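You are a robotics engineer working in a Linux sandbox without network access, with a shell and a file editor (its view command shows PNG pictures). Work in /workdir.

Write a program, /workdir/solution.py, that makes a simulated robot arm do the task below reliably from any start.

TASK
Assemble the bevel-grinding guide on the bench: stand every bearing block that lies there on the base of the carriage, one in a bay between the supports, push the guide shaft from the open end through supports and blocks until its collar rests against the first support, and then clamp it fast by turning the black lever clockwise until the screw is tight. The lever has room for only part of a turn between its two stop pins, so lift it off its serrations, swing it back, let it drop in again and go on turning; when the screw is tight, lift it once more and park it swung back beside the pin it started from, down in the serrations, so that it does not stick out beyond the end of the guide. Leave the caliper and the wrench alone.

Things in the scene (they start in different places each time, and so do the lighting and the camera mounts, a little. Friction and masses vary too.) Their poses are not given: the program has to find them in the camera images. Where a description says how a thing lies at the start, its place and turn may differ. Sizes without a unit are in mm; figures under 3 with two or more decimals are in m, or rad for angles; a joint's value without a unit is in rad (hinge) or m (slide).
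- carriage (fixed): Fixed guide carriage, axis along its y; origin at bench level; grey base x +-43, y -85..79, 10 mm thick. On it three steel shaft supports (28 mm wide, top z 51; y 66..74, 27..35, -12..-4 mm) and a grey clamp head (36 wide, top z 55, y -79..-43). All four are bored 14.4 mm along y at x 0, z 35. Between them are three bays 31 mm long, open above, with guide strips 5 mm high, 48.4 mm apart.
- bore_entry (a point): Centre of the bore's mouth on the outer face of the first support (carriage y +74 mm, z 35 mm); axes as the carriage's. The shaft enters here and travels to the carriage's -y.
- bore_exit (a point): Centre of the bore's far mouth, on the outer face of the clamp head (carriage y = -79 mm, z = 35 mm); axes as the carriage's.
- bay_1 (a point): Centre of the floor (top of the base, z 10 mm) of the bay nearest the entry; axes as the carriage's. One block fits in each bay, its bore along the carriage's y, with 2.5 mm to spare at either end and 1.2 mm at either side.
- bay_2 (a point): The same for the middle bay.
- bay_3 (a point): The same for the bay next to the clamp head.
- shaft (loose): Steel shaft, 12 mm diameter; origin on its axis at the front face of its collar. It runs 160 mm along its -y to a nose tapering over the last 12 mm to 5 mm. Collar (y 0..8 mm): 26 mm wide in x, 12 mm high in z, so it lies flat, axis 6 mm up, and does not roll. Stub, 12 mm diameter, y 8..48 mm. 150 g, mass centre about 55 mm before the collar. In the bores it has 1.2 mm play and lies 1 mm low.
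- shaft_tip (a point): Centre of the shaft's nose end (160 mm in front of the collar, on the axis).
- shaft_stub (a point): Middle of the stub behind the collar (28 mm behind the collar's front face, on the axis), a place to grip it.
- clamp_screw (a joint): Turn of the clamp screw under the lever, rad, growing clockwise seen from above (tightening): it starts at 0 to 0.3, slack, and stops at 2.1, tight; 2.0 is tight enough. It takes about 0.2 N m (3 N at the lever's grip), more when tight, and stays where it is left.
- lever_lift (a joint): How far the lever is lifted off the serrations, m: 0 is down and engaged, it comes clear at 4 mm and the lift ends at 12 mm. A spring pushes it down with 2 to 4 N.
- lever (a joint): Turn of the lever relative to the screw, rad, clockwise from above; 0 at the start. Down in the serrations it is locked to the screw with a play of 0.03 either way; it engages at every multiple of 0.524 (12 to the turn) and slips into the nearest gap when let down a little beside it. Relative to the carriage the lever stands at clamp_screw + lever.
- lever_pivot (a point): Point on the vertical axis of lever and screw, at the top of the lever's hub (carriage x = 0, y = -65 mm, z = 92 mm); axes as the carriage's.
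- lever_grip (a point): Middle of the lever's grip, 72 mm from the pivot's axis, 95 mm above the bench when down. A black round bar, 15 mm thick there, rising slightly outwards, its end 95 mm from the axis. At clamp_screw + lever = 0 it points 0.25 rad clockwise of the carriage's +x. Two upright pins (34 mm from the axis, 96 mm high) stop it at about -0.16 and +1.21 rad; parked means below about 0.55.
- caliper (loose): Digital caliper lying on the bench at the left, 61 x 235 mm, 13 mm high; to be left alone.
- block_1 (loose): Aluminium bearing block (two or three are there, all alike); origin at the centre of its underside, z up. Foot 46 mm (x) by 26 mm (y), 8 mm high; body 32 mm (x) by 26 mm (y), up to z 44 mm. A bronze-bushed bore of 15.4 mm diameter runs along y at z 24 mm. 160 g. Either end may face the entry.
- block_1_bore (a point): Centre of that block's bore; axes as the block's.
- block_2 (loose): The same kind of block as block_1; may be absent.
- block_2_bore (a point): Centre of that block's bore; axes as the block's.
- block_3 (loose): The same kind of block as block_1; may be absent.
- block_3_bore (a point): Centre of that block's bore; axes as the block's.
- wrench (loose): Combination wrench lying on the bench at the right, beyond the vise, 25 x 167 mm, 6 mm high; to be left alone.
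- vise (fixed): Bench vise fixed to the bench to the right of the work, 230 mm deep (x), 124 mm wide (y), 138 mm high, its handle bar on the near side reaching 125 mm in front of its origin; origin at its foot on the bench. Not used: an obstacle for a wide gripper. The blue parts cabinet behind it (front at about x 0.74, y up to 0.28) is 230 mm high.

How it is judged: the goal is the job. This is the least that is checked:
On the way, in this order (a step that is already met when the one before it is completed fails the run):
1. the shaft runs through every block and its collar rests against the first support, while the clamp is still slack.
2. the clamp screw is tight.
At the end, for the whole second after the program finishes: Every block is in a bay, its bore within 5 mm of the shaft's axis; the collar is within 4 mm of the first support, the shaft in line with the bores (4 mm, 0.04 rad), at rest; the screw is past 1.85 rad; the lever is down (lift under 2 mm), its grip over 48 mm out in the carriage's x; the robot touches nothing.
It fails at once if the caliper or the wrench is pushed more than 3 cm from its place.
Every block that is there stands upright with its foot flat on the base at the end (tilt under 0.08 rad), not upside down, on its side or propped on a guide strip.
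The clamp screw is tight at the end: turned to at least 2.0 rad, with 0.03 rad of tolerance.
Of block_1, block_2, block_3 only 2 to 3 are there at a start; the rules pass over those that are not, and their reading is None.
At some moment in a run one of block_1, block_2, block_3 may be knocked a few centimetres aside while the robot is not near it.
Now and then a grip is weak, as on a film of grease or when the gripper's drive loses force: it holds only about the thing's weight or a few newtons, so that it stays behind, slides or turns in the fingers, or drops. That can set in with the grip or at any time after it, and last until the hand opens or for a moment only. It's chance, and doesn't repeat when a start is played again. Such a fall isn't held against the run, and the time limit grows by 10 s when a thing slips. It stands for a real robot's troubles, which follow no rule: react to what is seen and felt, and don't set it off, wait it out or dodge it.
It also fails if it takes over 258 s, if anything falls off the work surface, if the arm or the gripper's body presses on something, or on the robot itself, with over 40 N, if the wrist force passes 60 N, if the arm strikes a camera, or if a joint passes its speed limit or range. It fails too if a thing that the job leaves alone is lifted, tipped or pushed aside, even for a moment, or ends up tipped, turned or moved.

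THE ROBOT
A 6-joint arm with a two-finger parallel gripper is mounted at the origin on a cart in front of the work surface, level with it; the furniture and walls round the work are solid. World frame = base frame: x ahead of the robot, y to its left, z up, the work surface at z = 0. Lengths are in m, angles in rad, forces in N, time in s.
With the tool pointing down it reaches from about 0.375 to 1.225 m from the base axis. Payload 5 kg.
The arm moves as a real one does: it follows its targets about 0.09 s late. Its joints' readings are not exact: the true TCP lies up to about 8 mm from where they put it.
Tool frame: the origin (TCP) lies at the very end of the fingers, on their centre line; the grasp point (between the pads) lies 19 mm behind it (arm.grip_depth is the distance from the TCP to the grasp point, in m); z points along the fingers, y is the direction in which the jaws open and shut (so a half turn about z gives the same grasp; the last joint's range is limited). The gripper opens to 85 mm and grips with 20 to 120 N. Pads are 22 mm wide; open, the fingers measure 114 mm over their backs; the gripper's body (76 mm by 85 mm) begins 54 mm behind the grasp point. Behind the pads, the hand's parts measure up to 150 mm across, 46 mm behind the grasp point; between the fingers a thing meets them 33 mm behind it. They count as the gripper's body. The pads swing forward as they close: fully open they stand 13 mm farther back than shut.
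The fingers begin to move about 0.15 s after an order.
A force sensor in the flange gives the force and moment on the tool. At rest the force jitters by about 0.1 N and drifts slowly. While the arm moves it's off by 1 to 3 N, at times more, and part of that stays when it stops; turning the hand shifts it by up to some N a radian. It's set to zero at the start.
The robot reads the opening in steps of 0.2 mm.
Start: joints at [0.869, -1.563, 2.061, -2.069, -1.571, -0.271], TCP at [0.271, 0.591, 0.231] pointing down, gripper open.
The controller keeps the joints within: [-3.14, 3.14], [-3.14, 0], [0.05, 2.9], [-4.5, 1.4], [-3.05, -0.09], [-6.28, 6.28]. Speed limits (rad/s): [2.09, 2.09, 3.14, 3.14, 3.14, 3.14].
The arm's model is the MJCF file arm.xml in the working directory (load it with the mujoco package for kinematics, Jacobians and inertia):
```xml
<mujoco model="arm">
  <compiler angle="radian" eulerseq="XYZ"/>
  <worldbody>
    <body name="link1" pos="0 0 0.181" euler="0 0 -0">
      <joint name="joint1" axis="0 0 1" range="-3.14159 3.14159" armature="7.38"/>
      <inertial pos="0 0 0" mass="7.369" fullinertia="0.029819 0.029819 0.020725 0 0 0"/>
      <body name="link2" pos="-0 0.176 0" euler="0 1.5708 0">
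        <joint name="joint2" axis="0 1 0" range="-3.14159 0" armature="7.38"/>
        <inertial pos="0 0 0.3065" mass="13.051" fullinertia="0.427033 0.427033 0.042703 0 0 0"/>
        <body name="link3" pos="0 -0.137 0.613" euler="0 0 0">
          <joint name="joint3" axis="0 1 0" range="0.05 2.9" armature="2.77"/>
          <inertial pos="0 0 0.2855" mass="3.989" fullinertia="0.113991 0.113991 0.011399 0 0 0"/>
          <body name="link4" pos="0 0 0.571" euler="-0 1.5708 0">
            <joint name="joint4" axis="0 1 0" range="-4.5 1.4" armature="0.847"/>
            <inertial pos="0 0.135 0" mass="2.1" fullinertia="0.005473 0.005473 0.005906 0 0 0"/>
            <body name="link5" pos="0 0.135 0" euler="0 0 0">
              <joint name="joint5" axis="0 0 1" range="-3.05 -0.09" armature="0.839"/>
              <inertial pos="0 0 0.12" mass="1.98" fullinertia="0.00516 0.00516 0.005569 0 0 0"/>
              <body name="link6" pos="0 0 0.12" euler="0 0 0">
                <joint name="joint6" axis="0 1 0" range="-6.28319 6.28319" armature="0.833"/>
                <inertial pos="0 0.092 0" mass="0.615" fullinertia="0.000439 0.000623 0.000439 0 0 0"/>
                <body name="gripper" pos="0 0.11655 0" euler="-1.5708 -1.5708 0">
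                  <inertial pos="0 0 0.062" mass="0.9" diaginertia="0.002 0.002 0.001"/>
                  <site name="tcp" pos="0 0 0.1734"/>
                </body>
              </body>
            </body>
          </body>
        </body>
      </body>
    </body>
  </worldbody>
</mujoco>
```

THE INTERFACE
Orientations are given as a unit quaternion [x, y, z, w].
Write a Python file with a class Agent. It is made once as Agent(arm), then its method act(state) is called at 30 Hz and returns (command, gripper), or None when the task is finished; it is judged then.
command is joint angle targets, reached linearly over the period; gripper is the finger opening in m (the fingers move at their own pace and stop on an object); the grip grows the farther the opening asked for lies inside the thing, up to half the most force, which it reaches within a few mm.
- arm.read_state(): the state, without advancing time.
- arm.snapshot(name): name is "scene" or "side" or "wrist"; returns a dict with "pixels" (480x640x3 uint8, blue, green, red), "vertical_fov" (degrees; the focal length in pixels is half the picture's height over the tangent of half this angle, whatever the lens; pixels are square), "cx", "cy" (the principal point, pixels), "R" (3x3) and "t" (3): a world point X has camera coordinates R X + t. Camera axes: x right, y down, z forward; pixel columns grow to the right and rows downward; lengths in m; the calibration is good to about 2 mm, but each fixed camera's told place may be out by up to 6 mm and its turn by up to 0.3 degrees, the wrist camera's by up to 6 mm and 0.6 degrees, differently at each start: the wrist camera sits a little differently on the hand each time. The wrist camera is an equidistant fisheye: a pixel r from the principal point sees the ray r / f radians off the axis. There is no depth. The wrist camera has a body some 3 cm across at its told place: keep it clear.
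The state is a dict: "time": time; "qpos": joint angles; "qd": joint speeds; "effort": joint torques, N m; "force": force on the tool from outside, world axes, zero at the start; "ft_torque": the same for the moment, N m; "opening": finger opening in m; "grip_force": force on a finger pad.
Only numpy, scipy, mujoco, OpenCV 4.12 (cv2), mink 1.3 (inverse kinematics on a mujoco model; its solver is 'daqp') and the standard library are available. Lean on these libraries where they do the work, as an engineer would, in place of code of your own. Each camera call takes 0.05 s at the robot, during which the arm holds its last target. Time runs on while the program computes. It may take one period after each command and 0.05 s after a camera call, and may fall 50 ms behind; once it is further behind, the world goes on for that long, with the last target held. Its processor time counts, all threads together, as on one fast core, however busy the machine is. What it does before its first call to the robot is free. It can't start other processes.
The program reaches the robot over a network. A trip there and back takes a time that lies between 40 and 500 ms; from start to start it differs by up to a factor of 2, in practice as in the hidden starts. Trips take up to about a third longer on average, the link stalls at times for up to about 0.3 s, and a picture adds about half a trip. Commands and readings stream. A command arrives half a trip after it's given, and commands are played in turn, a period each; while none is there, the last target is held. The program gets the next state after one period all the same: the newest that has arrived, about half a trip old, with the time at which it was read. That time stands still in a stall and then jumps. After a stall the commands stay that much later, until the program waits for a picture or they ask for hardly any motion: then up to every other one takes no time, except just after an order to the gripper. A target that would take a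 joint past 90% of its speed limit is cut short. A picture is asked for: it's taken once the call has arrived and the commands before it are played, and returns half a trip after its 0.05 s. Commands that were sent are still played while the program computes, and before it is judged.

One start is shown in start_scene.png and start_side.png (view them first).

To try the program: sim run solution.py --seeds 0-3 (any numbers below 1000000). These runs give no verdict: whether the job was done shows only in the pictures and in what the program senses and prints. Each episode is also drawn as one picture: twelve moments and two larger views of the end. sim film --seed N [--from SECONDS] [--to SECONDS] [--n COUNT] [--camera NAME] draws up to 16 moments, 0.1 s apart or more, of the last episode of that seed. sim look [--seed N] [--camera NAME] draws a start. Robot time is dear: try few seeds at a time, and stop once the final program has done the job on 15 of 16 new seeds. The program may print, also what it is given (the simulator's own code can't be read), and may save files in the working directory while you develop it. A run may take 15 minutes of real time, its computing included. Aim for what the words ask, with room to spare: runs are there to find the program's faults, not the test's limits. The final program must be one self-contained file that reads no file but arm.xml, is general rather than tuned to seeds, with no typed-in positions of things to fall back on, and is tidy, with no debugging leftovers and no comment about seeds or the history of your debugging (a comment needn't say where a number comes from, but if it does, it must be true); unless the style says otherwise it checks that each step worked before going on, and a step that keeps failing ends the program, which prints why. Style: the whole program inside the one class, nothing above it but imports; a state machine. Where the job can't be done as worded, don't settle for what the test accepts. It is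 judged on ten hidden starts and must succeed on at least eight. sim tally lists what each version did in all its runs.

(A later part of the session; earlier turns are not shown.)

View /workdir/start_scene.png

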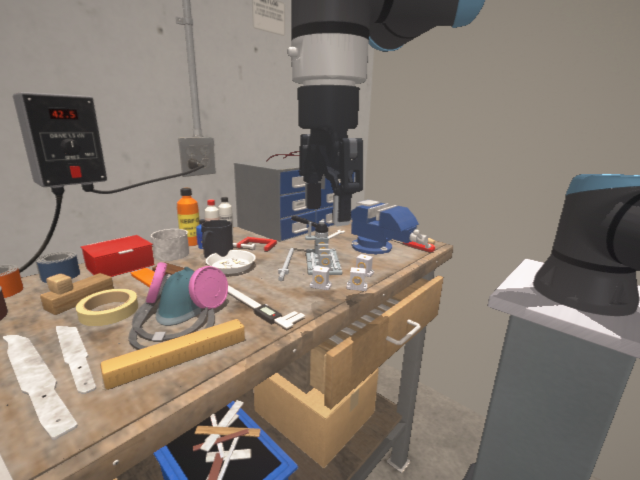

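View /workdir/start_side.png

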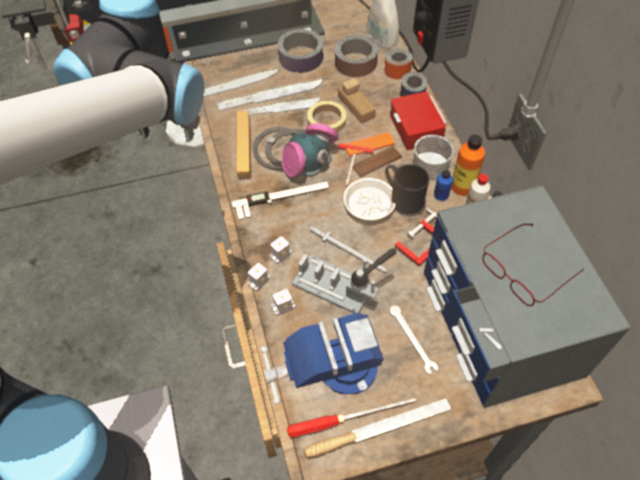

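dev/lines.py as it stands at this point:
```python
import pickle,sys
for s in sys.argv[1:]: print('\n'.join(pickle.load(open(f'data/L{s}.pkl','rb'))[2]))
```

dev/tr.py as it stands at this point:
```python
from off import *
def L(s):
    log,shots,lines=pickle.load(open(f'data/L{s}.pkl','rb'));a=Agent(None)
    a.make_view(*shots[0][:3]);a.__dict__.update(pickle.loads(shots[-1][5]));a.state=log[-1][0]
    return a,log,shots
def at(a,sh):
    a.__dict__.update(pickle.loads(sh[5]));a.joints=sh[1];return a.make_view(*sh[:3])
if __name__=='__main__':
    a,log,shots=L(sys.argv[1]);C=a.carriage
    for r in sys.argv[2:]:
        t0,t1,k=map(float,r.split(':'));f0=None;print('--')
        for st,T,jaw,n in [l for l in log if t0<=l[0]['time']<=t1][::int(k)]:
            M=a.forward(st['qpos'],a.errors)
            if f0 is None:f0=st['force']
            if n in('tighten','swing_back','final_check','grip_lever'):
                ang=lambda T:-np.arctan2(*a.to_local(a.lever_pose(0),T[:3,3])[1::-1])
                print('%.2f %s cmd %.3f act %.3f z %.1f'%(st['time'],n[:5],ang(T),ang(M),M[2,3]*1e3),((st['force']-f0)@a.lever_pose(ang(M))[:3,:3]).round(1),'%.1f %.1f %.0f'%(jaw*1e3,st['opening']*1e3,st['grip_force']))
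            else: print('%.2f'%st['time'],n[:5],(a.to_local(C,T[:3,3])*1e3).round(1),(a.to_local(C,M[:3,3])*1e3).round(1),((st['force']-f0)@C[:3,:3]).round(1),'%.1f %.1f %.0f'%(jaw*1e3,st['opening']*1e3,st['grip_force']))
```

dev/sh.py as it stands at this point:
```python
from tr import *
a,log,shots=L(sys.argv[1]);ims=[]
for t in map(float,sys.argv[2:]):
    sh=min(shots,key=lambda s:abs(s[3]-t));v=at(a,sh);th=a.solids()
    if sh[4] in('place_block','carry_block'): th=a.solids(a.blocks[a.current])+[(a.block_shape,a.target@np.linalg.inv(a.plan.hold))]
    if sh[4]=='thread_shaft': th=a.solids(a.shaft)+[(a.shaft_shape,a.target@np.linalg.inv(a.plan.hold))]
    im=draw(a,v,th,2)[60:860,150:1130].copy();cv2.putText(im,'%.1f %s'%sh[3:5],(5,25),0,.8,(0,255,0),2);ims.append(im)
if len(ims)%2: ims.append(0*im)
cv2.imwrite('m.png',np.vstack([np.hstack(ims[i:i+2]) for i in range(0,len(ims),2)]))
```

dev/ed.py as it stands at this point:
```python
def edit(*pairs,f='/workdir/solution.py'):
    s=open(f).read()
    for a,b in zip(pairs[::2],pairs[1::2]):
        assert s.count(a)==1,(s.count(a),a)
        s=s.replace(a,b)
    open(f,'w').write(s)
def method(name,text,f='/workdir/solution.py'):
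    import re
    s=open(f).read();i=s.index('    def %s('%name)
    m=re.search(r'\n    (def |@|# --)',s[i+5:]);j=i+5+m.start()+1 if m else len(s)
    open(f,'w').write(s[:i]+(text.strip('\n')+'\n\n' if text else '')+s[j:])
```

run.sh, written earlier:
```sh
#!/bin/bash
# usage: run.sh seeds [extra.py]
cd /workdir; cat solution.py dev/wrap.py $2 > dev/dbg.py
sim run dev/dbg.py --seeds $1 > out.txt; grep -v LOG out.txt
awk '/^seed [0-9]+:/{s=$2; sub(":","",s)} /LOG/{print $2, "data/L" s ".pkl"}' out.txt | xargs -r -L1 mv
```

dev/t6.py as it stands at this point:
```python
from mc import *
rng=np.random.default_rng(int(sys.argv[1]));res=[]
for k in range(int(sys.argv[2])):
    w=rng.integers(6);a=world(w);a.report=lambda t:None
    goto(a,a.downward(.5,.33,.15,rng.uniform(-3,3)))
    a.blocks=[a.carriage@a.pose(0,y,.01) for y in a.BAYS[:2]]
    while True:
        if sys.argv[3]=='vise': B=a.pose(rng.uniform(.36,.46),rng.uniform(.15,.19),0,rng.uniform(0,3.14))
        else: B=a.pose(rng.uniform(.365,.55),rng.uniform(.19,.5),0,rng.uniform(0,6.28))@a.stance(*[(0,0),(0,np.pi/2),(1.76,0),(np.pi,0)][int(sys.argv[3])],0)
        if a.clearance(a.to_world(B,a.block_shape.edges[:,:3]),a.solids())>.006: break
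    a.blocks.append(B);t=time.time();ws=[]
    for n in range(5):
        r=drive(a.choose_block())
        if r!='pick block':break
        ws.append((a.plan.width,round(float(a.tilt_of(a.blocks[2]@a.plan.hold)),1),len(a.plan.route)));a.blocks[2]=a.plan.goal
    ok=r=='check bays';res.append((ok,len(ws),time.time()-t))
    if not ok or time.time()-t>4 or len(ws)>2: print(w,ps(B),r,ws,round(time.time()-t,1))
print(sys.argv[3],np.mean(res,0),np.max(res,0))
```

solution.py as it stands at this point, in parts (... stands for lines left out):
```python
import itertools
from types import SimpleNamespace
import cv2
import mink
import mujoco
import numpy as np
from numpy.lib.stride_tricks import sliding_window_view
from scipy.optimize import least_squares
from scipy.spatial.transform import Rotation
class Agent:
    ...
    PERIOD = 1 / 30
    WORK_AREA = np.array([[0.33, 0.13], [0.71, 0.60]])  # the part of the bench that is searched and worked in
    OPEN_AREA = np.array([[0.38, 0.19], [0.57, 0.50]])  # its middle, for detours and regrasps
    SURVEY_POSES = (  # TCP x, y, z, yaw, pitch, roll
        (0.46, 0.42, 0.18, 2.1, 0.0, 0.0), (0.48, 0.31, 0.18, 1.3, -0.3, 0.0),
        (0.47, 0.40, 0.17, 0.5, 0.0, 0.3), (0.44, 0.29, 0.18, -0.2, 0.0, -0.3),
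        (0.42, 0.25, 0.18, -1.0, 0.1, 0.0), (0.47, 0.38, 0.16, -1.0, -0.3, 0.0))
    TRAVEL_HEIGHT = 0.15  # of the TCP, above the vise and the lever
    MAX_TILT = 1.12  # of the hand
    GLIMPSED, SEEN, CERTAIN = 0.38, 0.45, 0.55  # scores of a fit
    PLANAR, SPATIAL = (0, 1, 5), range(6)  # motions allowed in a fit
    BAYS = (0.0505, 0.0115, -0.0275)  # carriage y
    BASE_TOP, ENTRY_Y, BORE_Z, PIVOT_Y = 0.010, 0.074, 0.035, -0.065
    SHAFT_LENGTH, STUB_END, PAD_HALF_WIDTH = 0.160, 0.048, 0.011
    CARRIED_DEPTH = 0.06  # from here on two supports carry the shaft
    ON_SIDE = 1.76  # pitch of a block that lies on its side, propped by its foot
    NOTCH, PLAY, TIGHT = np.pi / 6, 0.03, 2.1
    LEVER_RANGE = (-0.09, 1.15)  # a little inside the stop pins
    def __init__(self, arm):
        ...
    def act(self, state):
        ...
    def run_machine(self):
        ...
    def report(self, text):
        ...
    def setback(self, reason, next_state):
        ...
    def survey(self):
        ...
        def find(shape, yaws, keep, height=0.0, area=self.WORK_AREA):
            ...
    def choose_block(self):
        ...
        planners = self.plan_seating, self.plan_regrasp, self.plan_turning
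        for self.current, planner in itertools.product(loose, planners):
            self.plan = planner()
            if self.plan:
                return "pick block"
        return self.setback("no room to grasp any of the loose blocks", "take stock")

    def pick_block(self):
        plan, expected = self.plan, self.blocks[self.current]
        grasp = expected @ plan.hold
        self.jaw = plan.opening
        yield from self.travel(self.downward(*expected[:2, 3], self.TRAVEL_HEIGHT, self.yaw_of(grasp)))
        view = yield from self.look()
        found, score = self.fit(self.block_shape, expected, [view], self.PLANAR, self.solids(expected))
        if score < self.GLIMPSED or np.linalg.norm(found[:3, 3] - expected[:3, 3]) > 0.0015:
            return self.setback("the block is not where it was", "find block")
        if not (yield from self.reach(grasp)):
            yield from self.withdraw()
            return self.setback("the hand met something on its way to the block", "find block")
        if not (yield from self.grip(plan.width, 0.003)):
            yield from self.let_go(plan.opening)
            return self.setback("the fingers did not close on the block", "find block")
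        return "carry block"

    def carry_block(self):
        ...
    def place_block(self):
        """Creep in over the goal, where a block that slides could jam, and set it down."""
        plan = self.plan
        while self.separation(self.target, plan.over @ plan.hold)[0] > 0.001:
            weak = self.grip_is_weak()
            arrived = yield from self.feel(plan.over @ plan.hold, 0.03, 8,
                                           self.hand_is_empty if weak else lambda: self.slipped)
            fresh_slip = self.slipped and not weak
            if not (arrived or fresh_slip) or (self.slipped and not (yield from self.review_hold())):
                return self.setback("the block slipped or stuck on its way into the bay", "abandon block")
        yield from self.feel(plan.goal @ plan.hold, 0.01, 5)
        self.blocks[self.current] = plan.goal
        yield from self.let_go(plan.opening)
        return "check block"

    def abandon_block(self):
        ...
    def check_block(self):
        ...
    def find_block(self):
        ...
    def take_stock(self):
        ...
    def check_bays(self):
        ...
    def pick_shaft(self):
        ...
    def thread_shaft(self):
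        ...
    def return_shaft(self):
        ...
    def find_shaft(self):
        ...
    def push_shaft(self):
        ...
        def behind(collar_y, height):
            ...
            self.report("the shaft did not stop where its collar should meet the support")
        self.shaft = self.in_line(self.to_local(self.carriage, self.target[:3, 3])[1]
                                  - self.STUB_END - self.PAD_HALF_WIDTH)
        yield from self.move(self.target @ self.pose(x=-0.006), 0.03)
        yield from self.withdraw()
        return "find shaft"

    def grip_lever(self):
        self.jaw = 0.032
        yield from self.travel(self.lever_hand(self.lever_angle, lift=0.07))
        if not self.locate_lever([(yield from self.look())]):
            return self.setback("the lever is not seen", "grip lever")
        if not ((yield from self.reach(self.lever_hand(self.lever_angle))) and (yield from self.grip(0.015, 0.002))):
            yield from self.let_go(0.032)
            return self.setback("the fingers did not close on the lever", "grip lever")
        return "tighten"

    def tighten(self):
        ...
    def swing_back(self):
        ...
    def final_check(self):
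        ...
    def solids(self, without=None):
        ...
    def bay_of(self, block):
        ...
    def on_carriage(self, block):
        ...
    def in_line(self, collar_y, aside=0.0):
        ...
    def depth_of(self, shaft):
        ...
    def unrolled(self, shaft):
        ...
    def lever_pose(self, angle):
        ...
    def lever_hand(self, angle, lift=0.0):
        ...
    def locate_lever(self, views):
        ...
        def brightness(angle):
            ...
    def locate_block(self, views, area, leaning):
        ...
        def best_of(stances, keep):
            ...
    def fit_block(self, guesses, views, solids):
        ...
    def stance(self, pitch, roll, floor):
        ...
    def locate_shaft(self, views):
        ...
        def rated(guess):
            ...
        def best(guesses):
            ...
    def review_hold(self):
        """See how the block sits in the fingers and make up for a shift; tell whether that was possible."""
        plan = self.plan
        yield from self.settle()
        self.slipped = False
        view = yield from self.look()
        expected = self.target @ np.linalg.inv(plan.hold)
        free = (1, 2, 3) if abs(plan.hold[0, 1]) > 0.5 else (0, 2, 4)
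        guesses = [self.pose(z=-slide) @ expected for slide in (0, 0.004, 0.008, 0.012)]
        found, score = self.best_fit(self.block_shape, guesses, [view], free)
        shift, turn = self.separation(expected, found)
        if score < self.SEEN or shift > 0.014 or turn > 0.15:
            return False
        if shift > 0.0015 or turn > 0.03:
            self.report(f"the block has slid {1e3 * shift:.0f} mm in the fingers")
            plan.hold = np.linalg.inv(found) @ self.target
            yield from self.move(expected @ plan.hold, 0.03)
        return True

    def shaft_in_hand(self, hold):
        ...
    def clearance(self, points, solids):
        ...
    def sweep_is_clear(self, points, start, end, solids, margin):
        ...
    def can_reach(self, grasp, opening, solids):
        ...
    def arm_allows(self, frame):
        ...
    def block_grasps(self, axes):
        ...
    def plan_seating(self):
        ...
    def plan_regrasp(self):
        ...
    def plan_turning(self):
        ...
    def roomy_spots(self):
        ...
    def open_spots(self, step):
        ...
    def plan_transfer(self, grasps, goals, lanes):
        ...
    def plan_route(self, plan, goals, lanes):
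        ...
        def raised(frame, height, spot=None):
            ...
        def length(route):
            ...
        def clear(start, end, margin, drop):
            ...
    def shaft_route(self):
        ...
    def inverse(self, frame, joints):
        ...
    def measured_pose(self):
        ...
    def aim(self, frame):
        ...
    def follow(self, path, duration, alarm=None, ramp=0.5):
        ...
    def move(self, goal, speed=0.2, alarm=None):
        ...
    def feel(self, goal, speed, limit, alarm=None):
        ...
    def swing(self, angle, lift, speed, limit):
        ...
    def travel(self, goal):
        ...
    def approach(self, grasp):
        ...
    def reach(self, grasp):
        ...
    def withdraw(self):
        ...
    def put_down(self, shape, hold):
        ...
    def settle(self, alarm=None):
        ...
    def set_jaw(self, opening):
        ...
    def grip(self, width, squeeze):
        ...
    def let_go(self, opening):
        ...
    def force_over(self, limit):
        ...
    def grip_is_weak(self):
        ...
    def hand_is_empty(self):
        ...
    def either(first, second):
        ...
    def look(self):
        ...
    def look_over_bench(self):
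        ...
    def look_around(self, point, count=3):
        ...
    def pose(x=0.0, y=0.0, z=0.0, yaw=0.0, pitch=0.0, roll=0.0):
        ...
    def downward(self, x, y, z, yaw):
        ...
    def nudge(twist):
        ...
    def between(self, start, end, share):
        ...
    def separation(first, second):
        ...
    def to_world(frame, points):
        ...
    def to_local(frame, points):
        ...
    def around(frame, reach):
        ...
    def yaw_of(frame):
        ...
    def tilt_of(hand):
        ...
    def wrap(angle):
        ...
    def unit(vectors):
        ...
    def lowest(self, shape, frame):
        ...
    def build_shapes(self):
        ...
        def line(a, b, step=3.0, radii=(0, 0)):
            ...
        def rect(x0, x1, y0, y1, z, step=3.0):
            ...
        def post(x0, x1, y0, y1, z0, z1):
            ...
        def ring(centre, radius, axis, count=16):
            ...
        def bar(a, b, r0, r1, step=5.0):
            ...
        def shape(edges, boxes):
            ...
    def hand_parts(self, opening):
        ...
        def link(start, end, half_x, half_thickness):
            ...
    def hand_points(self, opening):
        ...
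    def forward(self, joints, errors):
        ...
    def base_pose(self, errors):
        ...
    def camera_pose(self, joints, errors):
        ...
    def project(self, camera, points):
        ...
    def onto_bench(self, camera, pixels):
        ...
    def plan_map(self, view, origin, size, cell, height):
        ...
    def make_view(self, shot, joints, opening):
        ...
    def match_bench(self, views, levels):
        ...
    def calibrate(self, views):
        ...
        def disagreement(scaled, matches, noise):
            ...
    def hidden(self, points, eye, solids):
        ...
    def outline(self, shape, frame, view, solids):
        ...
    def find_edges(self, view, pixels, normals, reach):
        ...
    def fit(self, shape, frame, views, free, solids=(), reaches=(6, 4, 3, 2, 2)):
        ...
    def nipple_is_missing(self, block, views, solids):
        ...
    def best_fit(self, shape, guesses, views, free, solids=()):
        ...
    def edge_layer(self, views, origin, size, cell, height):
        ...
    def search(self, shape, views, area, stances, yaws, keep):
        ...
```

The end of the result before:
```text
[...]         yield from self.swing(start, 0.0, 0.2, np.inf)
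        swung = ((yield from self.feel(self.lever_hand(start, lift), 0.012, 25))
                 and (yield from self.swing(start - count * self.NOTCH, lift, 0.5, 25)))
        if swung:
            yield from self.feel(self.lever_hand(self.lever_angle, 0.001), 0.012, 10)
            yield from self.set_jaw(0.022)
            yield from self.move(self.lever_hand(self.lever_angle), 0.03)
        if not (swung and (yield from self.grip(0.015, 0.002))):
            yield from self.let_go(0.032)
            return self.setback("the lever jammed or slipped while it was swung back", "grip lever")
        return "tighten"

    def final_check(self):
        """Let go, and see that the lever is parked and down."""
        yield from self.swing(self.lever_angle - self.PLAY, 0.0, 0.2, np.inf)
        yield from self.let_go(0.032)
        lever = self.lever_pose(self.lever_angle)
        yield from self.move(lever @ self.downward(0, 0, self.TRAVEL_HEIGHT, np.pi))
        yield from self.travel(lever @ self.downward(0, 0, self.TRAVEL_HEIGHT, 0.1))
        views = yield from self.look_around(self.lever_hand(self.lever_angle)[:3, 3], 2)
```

```bash
cd /workdir; cp data/L5.pkl data/L5b.pkl; cp data/L4.pkl data/L4c.pkl; python3 dev/lines.py 5 | grep -E 'fit (pick|review)' | head -5;python3 dev/lines.py 4 | awk '$1>15 && $1<100' | grep -vE 'rated|fit_block' | cut -c1-100;  python3 dev/tr.py 4 16.3:21:8 65.3:70.5:6 83.3:85:4; python3 dev/sh.py 5 32.4 51.8; cp m.png m2.png; python3 dev/sh.py 4 17.3 88; python3 -c "
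import cv2,numpy as np
cv2.imwrite('m.png',np.vstack([cv2.imread('m2.png'),cv2.imread('m.png')]))"
```

View /workdir/m.png

```text
  14.4    fit pick_block 0.72 d=[-0.12  0.02  0.  ] r=[ 0.  0. -1.]
  22.0    fit review_hold 0.50 d=[-1.3   0.    5.13] r=[-0. 30. -0.]
  37.8    fit pick_block 0.66 d=[0.04 0.17 0.  ] r=[ 0.  0. -4.]
  43.3    fit review_hold 0.62 d=[ 0.    0.02 -0.71] r=[-3.  0.  0.]
  51.8    fit pick_block 0.78 d=[-3.09 -0.61  0.  ] r=[ -0.   0. -42.]
  16.4 == carry_block
  17.3    fit review_hold 0.62 d=[ 0.   -0.26 -0.11] r=[ 2.  0. -0.]
  17.3 !! the block has slipped in the fingers
  17.3 == abandon_block
  23.1 == find_block
  26.2 !! found the block again, tilted 0.00 rad
  26.2 == choose_block
  26.8 == pick_block
  28.1    fit pick_block 0.68 d=[0.01 0.03 0.  ] r=[0. 0. 3.]
  31.4 == carry_block
  33.2    fit review_hold 0.61 d=[ 0.    0.07 -0.64] r=[ 1. -0. -0.]
  33.2 == place_block
  40.0 == check_block
  40.5    fit check_block 0.62 d=[-0.27  0.02  0.  ] r=[0. 0. 9.]
  40.5 !! a block stands in bay 1
  40.5 == choose_block
  40.5 == pick_block
  41.9    fit pick_block 0.68 d=[-0.01  0.15  0.  ] r=[ 0.  0. -5.]
  45.2 == carry_block
  48.1    fit review_hold 0.58 d=[ 0.    0.15 -0.38] r=[5. 0. 0.]
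  48.1 == place_block
  55.6 == check_block
  55.9    fit check_block 0.60 d=[-0.18  0.05  0.  ] r=[ 0.  0. -4.]
  55.9 !! a block stands in bay 2
  55.9 == choose_block
  55.9 == pick_block
  57.8    fit pick_block 0.68 d=[-0.1   0.05  0.  ] r=[ 0.  0. -1.]
  61.1 == carry_block
  63.2    fit review_hold 0.62 d=[ 0.   -0.1  -0.33] r=[ 2. -0. -0.]
  63.2 == place_block
  64.3    fit review_hold 0.62 d=[ 0.    0.01 -0.21] r=[3. 0. 0.]
  66.8    fit review_hold 0.28 d=[ 0.    3.54 -2.92] r=[44.  0.  0.]
  66.8 !! the block slipped or stuck on its way into the bay
  66.8 == abandon_block
  71.1 == find_block
  74.4 !! found the block again, tilted 0.00 rad
  74.4 == choose_block
  74.7 == check_bays
  78.0 == pick_shaft
  83.1 == thread_shaft
  83.9    fit shaft_in_hand 0.61 d=[-0.59 -0.43  0.  ] r=[0. 0. 6.]
  84.5 !! the shaft slipped or met something on its way
  84.5 == return_shaft
  86.0 == find_shaft
  88.3 == pick_shaft
  93.8 == thread_shaft
  94.6    fit shaft_in_hand 0.56 d=[-0.94 -0.72  0.  ] r=[-0.  0. 10.]
--
16.30 pick_ [-88.6 129.4  21. ] [-88.3 129.3  21.2] [0. 0. 0.] 29.0 30.8 60
16.56 carry [-88.6 129.4  26.8] [-88.4 129.3  21.1] [ 0.1  0.1 -4.1] 29.0 31.2 36
16.82 carry [-88.6 129.4  50.6] [-89.  129.5  31.3] [-0.7  1.1 -6.2] 29.0 31.5 32
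17.10 carry [-88.6 129.4  51. ] [-88.5 129.4  50.7] [ 0.   0.6 -6.3] 29.0 31.5 32
17.50 aband [-88.6 129.4  50.1] [-88.7 129.4  50.9] [ 0.2  0.4 -6.4] 29.0 31.5 32
17.77 aband [-88.6 129.4  48.2] [-88.8 129.4  49.3] [ 0.7 -0.1 -6.1] 29.0 31.5 32
18.04 aband [-88.6 129.4  46.4] [-88.7 129.5  47.5] [-0.1  0.  -5.6] 29.0 31.5 32
18.31 aband [-88.6 129.4  44.5] [-88.8 129.5  45.6] [-0.2 -0.3 -6.5] 29.0 31.5 32
18.57 aband [-88.6 129.4  42.6] [-88.7 129.5  43.8] [-0.5 -0.1 -6. ] 29.0 31.5 32
18.84 aband [-88.6 129.4  40.8] [-88.7 129.4  41.8] [-0.2  0.6 -6. ] 29.0 31.5 32
19.10 aband [-88.6 129.4  38.9] [-88.8 129.5  40. ] [-0.2 -0.2 -5.6] 29.0 31.5 32
19.37 aband [-88.6 129.4  37. ] [-88.7 129.5  38.2] [-0.2  0.2 -5.7] 29.0 31.5 32
19.64 aband [-88.6 129.4  35.1] [-88.8 129.5  36.2] [ 0.4  0.5 -6.1] 29.0 31.5 32
19.91 aband [-88.6 129.4  33.3] [-88.7 129.4  34.3] [-0.   0.9 -5.6] 29.0 31.5 32
20.18 aband [-88.6 129.4  31.4] [-88.7 129.4  32.5] [ 0.4  0.3 -5.5] 29.0 31.5 32
20.43 aband [-88.6 129.4  29.5] [-88.8 129.5  30.7] [ 0.6  0.4 -6. ] 29.0 31.5 32
20.71 aband [-88.6 129.4  27.6] [-88.7 129.5  28.7] [-0.3  0.3 -5.3] 29.0 31.5 32
20.97 aband [-88.6 129.4  25.8] [-88.7 129.5  26.9] [-0.2  0.3 -5.5] 29.0 31.5 32
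--
65.33 place [-30.6 -27.5  51. ] [-36.  -27.4  50.8] [0. 0. 0.] 29.0 31.5 23
65.53 place [-24.6 -27.5  51. ] [-30.3 -27.4  50.8] [-0.1 -0.6 -0.6] 29.0 31.5 23
65.73 place [-18.7 -27.5  51. ] [-24.3 -27.4  50.9] [-1.1  0.4  0.2] 29.0 31.5 23
65.93 place [-12.7 -27.5  51. ] [-18.3 -27.4  50.9] [-0.1  0.5  0.1] 29.0 31.5 23
66.12 place [ -6.7 -27.5  51. ] [-12.6 -27.4  50.9] [-0.6 -1.1  0.1] 29.0 31.5 23
66.33 place [ -0.9 -27.5  51. ] [ -6.3 -27.4  50.9] [-0.3  0.8  0. ] 29.0 31.5 23
66.53 place [  0.  -27.5  51. ] [ -0.9 -27.5  50.9] [0.6 0.  0.5] 29.0 31.5 23
66.88 aband [  0.  -27.5  50.6] [ -0.1 -27.4  50.9] [-0.2 -0.   0.1] 29.0 31.5 23
67.08 aband [  0.  -27.5  49.2] [ -0.1 -27.4  50.2] [-0.4 -0.6  0.5] 29.0 31.5 23
67.28 aband [  0.  -27.5  47.8] [ -0.1 -27.4  48.8] [-0.3 -0.8 -0.1] 29.0 31.5 23
67.47 aband [  0.  -27.5  46.4] [ -0.1 -27.4  47.4] [ 0.4 -0.4 -0.1] 29.0 31.5 23
67.67 aband [  0.  -27.5  45. ] [ -0.1 -27.4  46. ] [ 0.1 -0.2  0.5] 29.0 31.5 23
67.88 aband [  0.  -27.5  43.6] [ -0.1 -27.4  44.6] [-0.3 -0.5  0.5] 29.0 31.5 23
68.07 aband [  0.  -27.5  42.2] [ -0.1 -27.4  43.3] [ 0.8 -0.5  0.4] 29.0 31.5 23
68.27 aband [  0.  -27.5  40.8] [ -0.1 -27.4  41.9] [ 0.2 -0.2  1. ] 29.0 31.5 23
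68.47 aband [  0.  -27.5  39.4] [ -0.1 -27.4  40.5] [-0.5 -0.4  1.3] 29.0 31.5 23
68.67 aband [  0.  -27.5  38. ] [ -0.1 -27.4  39. ] [0.5 0.2 1.3] 29.0 31.5 23
68.88 aband [  0.  -27.5  36.6] [ -0.1 -27.4  37.7] [-0.1  0.5  0.7] 29.0 31.5 23
69.08 aband [  0.  -27.5  35.2] [ -0.1 -27.4  36.2] [ 0.1 -0.4  0.9] 29.0 31.5 23
69.27 aband [  0.  -27.5  33.8] [ -0.1 -27.4  34.9] [ 0.4 -0.4  1. ] 29.0 31.5 23
69.47 aband [  0.  -27.5  32.4] [ -0.1 -27.4  33.4] [ 0.1 -0.8  0.8] 29.0 31.5 23
69.67 aband [  0.  -27.5  31. ] [ -0.1 -27.4  32. ] [-0.2 -0.7  1.2] 29.0 31.5 23
69.88 aband [ -0.  -27.5  31.1] [  0.1 -27.6  30.8] [-0.8 -0.5  4.8] 46.0 31.7 23
70.08 aband [ -0.  -27.5  31.1] [ -0.1 -27.4  31. ] [-0.1 -0.7  2.5] 46.0 35.2 0
70.28 aband [ -0.  -27.5  33.1] [ -0.  -27.5  31.2] [ 0.2 -0.7  2.1] 46.0 45.9 0
70.42 aband [ -0.  -27.5  56.4] [ -0.2 -27.4  32.6] [ 0.1 -0.8  1.1] 46.0 45.9 0
--
83.33 threa [92.8 18.9 24.3] [92.6 18.9  3. ] [0. 0. 0.] 7.0 9.1 59
83.46 threa [92.8 18.9 30.9] [92.4 19.  12.5] [-0.5  0.3  0.4] 7.0 9.1 59
83.58 threa [92.8 18.9 31. ] [92.8 18.9 25.7] [-0.  -0.5  2.7] 7.0 9.1 59
83.72 threa [92.8 18.9 31. ] [92.9 18.8 30.8] [0.1 0.6 0.8] 7.0 9.1 59
83.98 threa [92.7 19.  31. ] [92.7 18.9 30.9] [-0.1  0.8  0.1] 7.0 9.1 59
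84.11 threa [92.1 20.6 31. ] [92.6 19.1 30.9] [-0.3  0.6  0.3] 7.0 9.1 59
84.25 threa [90.4 25.2 31. ] [92.1 20.3 30.9] [-0.1 -0.2  0.3] 7.0 9.1 59
84.38 threa [87.1 34.1 31. ] [90.7 24.3 30.9] [-0.3 -0.6  0.6] 7.0 10.7 21
84.52 retur [84.8 40.2 31. ] [87.8 32.3 31. ] [0.9 0.2 1.9] 7.0 7.0 0
84.65 retur [84.8 40.2 31. ] [84.9 39.7 30.9] [0.3 1.3 2.9] 7.0 7.0 0
84.78 retur [84.8 40.1 30.9] [84.8 40.2 31. ] [0.6 0.5 3.3] 24.0 7.0 0
84.92 retur [84.8 40.1 30.9] [84.8 40.1 30.9] [0.5 0.4 3.1] 24.0 7.5 0
```

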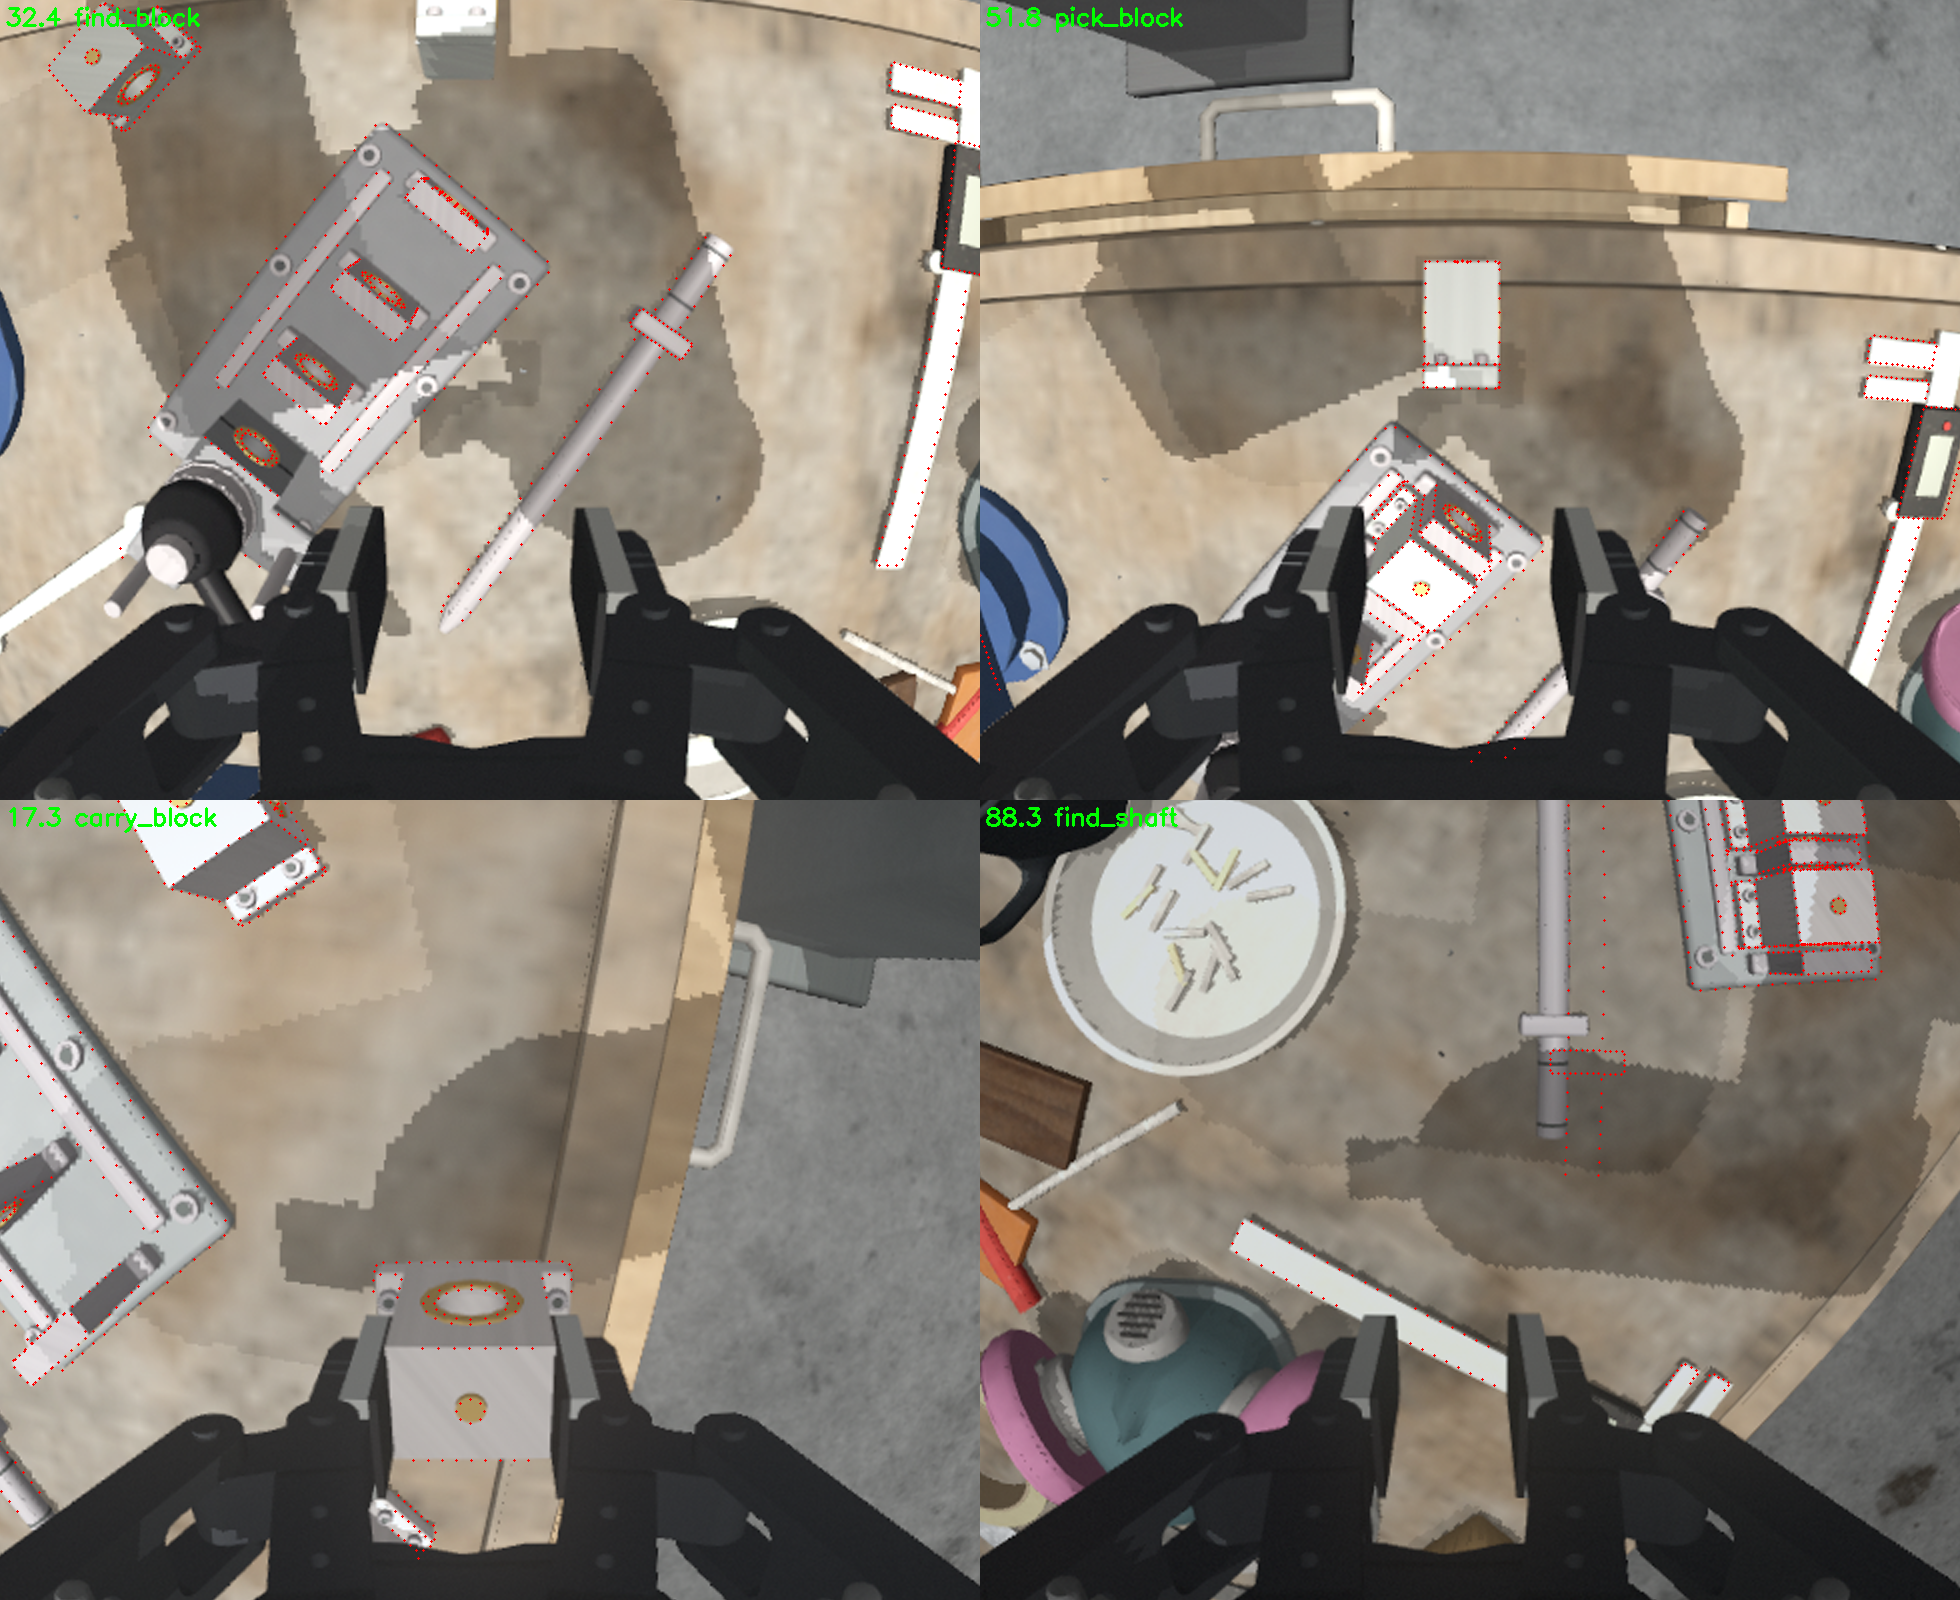

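```bash
cd /workdir/dev; python3 - <<'E'
from ed import *
edit('''        found, score = self.fit(self.block_shape, expected, [view], self.PLANAR, self.solids(expected))
''','''        free = self.PLANAR if expected[2, 2] > np.cos(0.05) else ()
        found, score = self.fit(self.block_shape, expected, [view], free, self.solids(expected))
''',
'''        while self.separation(self.target, plan.over @ plan.hold)[0] > 0.001:
            weak = self.grip_is_weak()
            arrived = yield from self.feel(plan.over @ plan.hold, 0.03, 8,
                                           self.hand_is_empty if weak else lambda: self.slipped)
            fresh_slip = self.slipped and not weak
            if not (arrived or fresh_slip) or (self.slipped and not (yield from self.review_hold())):
                return self.setback("the block slipped or stuck on its way into the bay", "abandon block")
''','''        while True:
            weak = self.grip_is_weak()
            alarm = self.hand_is_empty if weak else lambda: self.slipped
            if (yield from self.feel(plan.over @ plan.hold, 0.03, 8, alarm)):
                break
            if weak or not self.slipped or not (yield from self.review_hold()):
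                return self.setback("the block slipped or stuck on its way into the bay", "abandon block")
''',
"guesses, [view], free)","guesses, [view], free, self.solids(self.blocks[self.current]))",
"    def pick_block(self):\n",'    def pick_block(self):\n        """See that the block is still there, and grasp it as planned."""\n',
"    def grip_lever(self):\n",'    def grip_lever(self):\n        """See where the lever points, and take hold of it."""\n')
s=open('inj.py').read()
s=s[:s.index('SCEN={')]+'''SCEN={(506,303):[('lay',(1.3,0))],
 (559,277):[('lay',(1.3,0))],
 (537,298):[('place_block','abs(p[0])<37 and p[1]<0',8,2),('thread_shaft','d()>3',8,5)]}
'''
open('inj.py','w').write(s)
E
cd ..; cat > dev/t11.py <<'E'
from tr import *
a,log,shots=L('4c');sh=min(shots,key=lambda s:abs(s[3]-66.8));v=at(a,sh);E=a.target@np.linalg.inv(a.plan.hold)
print(a.fit(a.block_shape,E,[v],(1,2,3),a.solids(a.blocks[a.current]))[1])
E
python3 dev/t11.py; time bash dev/run.sh 2,4,5 dev/inj.py
```

```text
0.36168346169422844
seed 2: ran (184.17 s, 11.33 s of it while the program computed)
  peaks (forces smoothed over 0.04 s; joint_speed as a share of its limit): {'wrist_N': 12.5, 'joint_speed': 0.78}
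  printed:
       8.9 s  found the carriage, the shaft and 3 blocks
      27.6 s  a block stands in bay 1
      27.6 s  [inject] laying it down
      37.5 s  the block has slipped in the fingers
      48.4 s  found the block again, tilted 1.76 rad
      73.2 s  found the block again, tilted 0.00 rad
      88.8 s  a block stands in bay 2
     105.5 s  a block stands in bay 3
     141.0 s  the shaft is home
     154.9 s  the lever is at the far pin
     166.3 s  the screw is tight with the lever at 1.11 rad
     174.8 s  the screw is tight with the lever at 0.06 rad
     182.7 s  done: the lever is parked at 0.00 rad, lift -0.8 mm
seed 4: ran (159.38 s, 6.36 s of it while the program computed)
  peaks (forces smoothed over 0.04 s; joint_speed as a share of its limit): {'wrist_N': 16.87, 'joint_speed': 0.78}
  printed:
       9.0 s  found the carriage, the shaft and 3 blocks
      24.7 s  a block stands in bay 1
      40.6 s  a block stands in bay 2
      49.2 s  [inject] ('place_block', 'abs(p[0])<37 and p[1]<0', 8, 2)
      49.5 s  [dev] grip dip in place_block
      49.9 s  the block slipped or stuck on its way into the bay
      54.4 s  found the block again, tilted 0.22 rad
      70.7 s  a block stands in bay 3
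      83.8 s  [inject] ('thread_shaft', 'd()>3', 8, 5)
      84.1 s  [dev] grip dip in thread_shaft
      84.4 s  the shaft slipped or stuck on its way into the bores
     117.7 s  the shaft is home
     130.3 s  the lever is at the far pin
     141.6 s  the screw is tight with the lever at 1.11 rad
     150.1 s  the screw is tight with the lever at 0.06 rad
     158.0 s  done: the lever is parked at 0.01 rad, lift -0.6 mm
seed 5: ran (79.2 s, 5.75 s of it while the program computed)
  peaks (forces smoothed over 0.04 s; joint_speed as a share of its limit): {'wrist_N': 10.88, 'joint_speed': 0.77}
  printed:
       9.5 s  found the carriage, the shaft and 2 blocks
      13.5 s  [inject] laying it down
      20.4 s  [dev] grip dip in carry_block
      21.2 s  the block has slipped in the fingers
      26.6 s  found the block again, tilted 0.00 rad
      47.4 s  found the block again, tilted 0.00 rad
      64.9 s  a block stands in bay 2
    Traceback (most recent call last):
      File "/workdir/dev/dbg.py", line 1400, in act
        try: r=super().act(st)
               ~~~~~~~~~~~^^^^
      File "/workdir/dev/dbg.py", line 74, in act
        next(self.machine)
        ~~~~^^^^^^^^^^^^^^
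      File "/workdir/dev/dbg.py", line 108, in run_machine
        name = yield from step()
               ^^^^^^^^^^^^^^^^^
      File "/workdir/dev/dbg.py", line 1380, in g
        s.name=n; s.note('== '+n); return (yield from f())
                                           ^^^^^^^^^^^^^^
      File "/workdir/dev/dbg.py", line 243, in take_stock
        doubtful = self.lost + [block for block in self.blocks if self.bay_of(block) is None]
                   ~~~~~~~~~~^~~~~~~~~~~~~~~~~~~~~~~~~~~~~~~~~~~~~~~~~~~~~~~~~~~~~~~~~~~~~~~~
    TypeError: unsupported operand type(s) for +: 'bool' and 'list'
    
seed 2 drawn, picture: /workdir/pics/film_38_2.png
seed 4 drawn, picture: /workdir/pics/film_38_4.png
seed 5 drawn, picture: /workdir/pics/film_38_5.png
3 run

real	6m51.427s
user	0m0.059s
sys	0m0.026s
```

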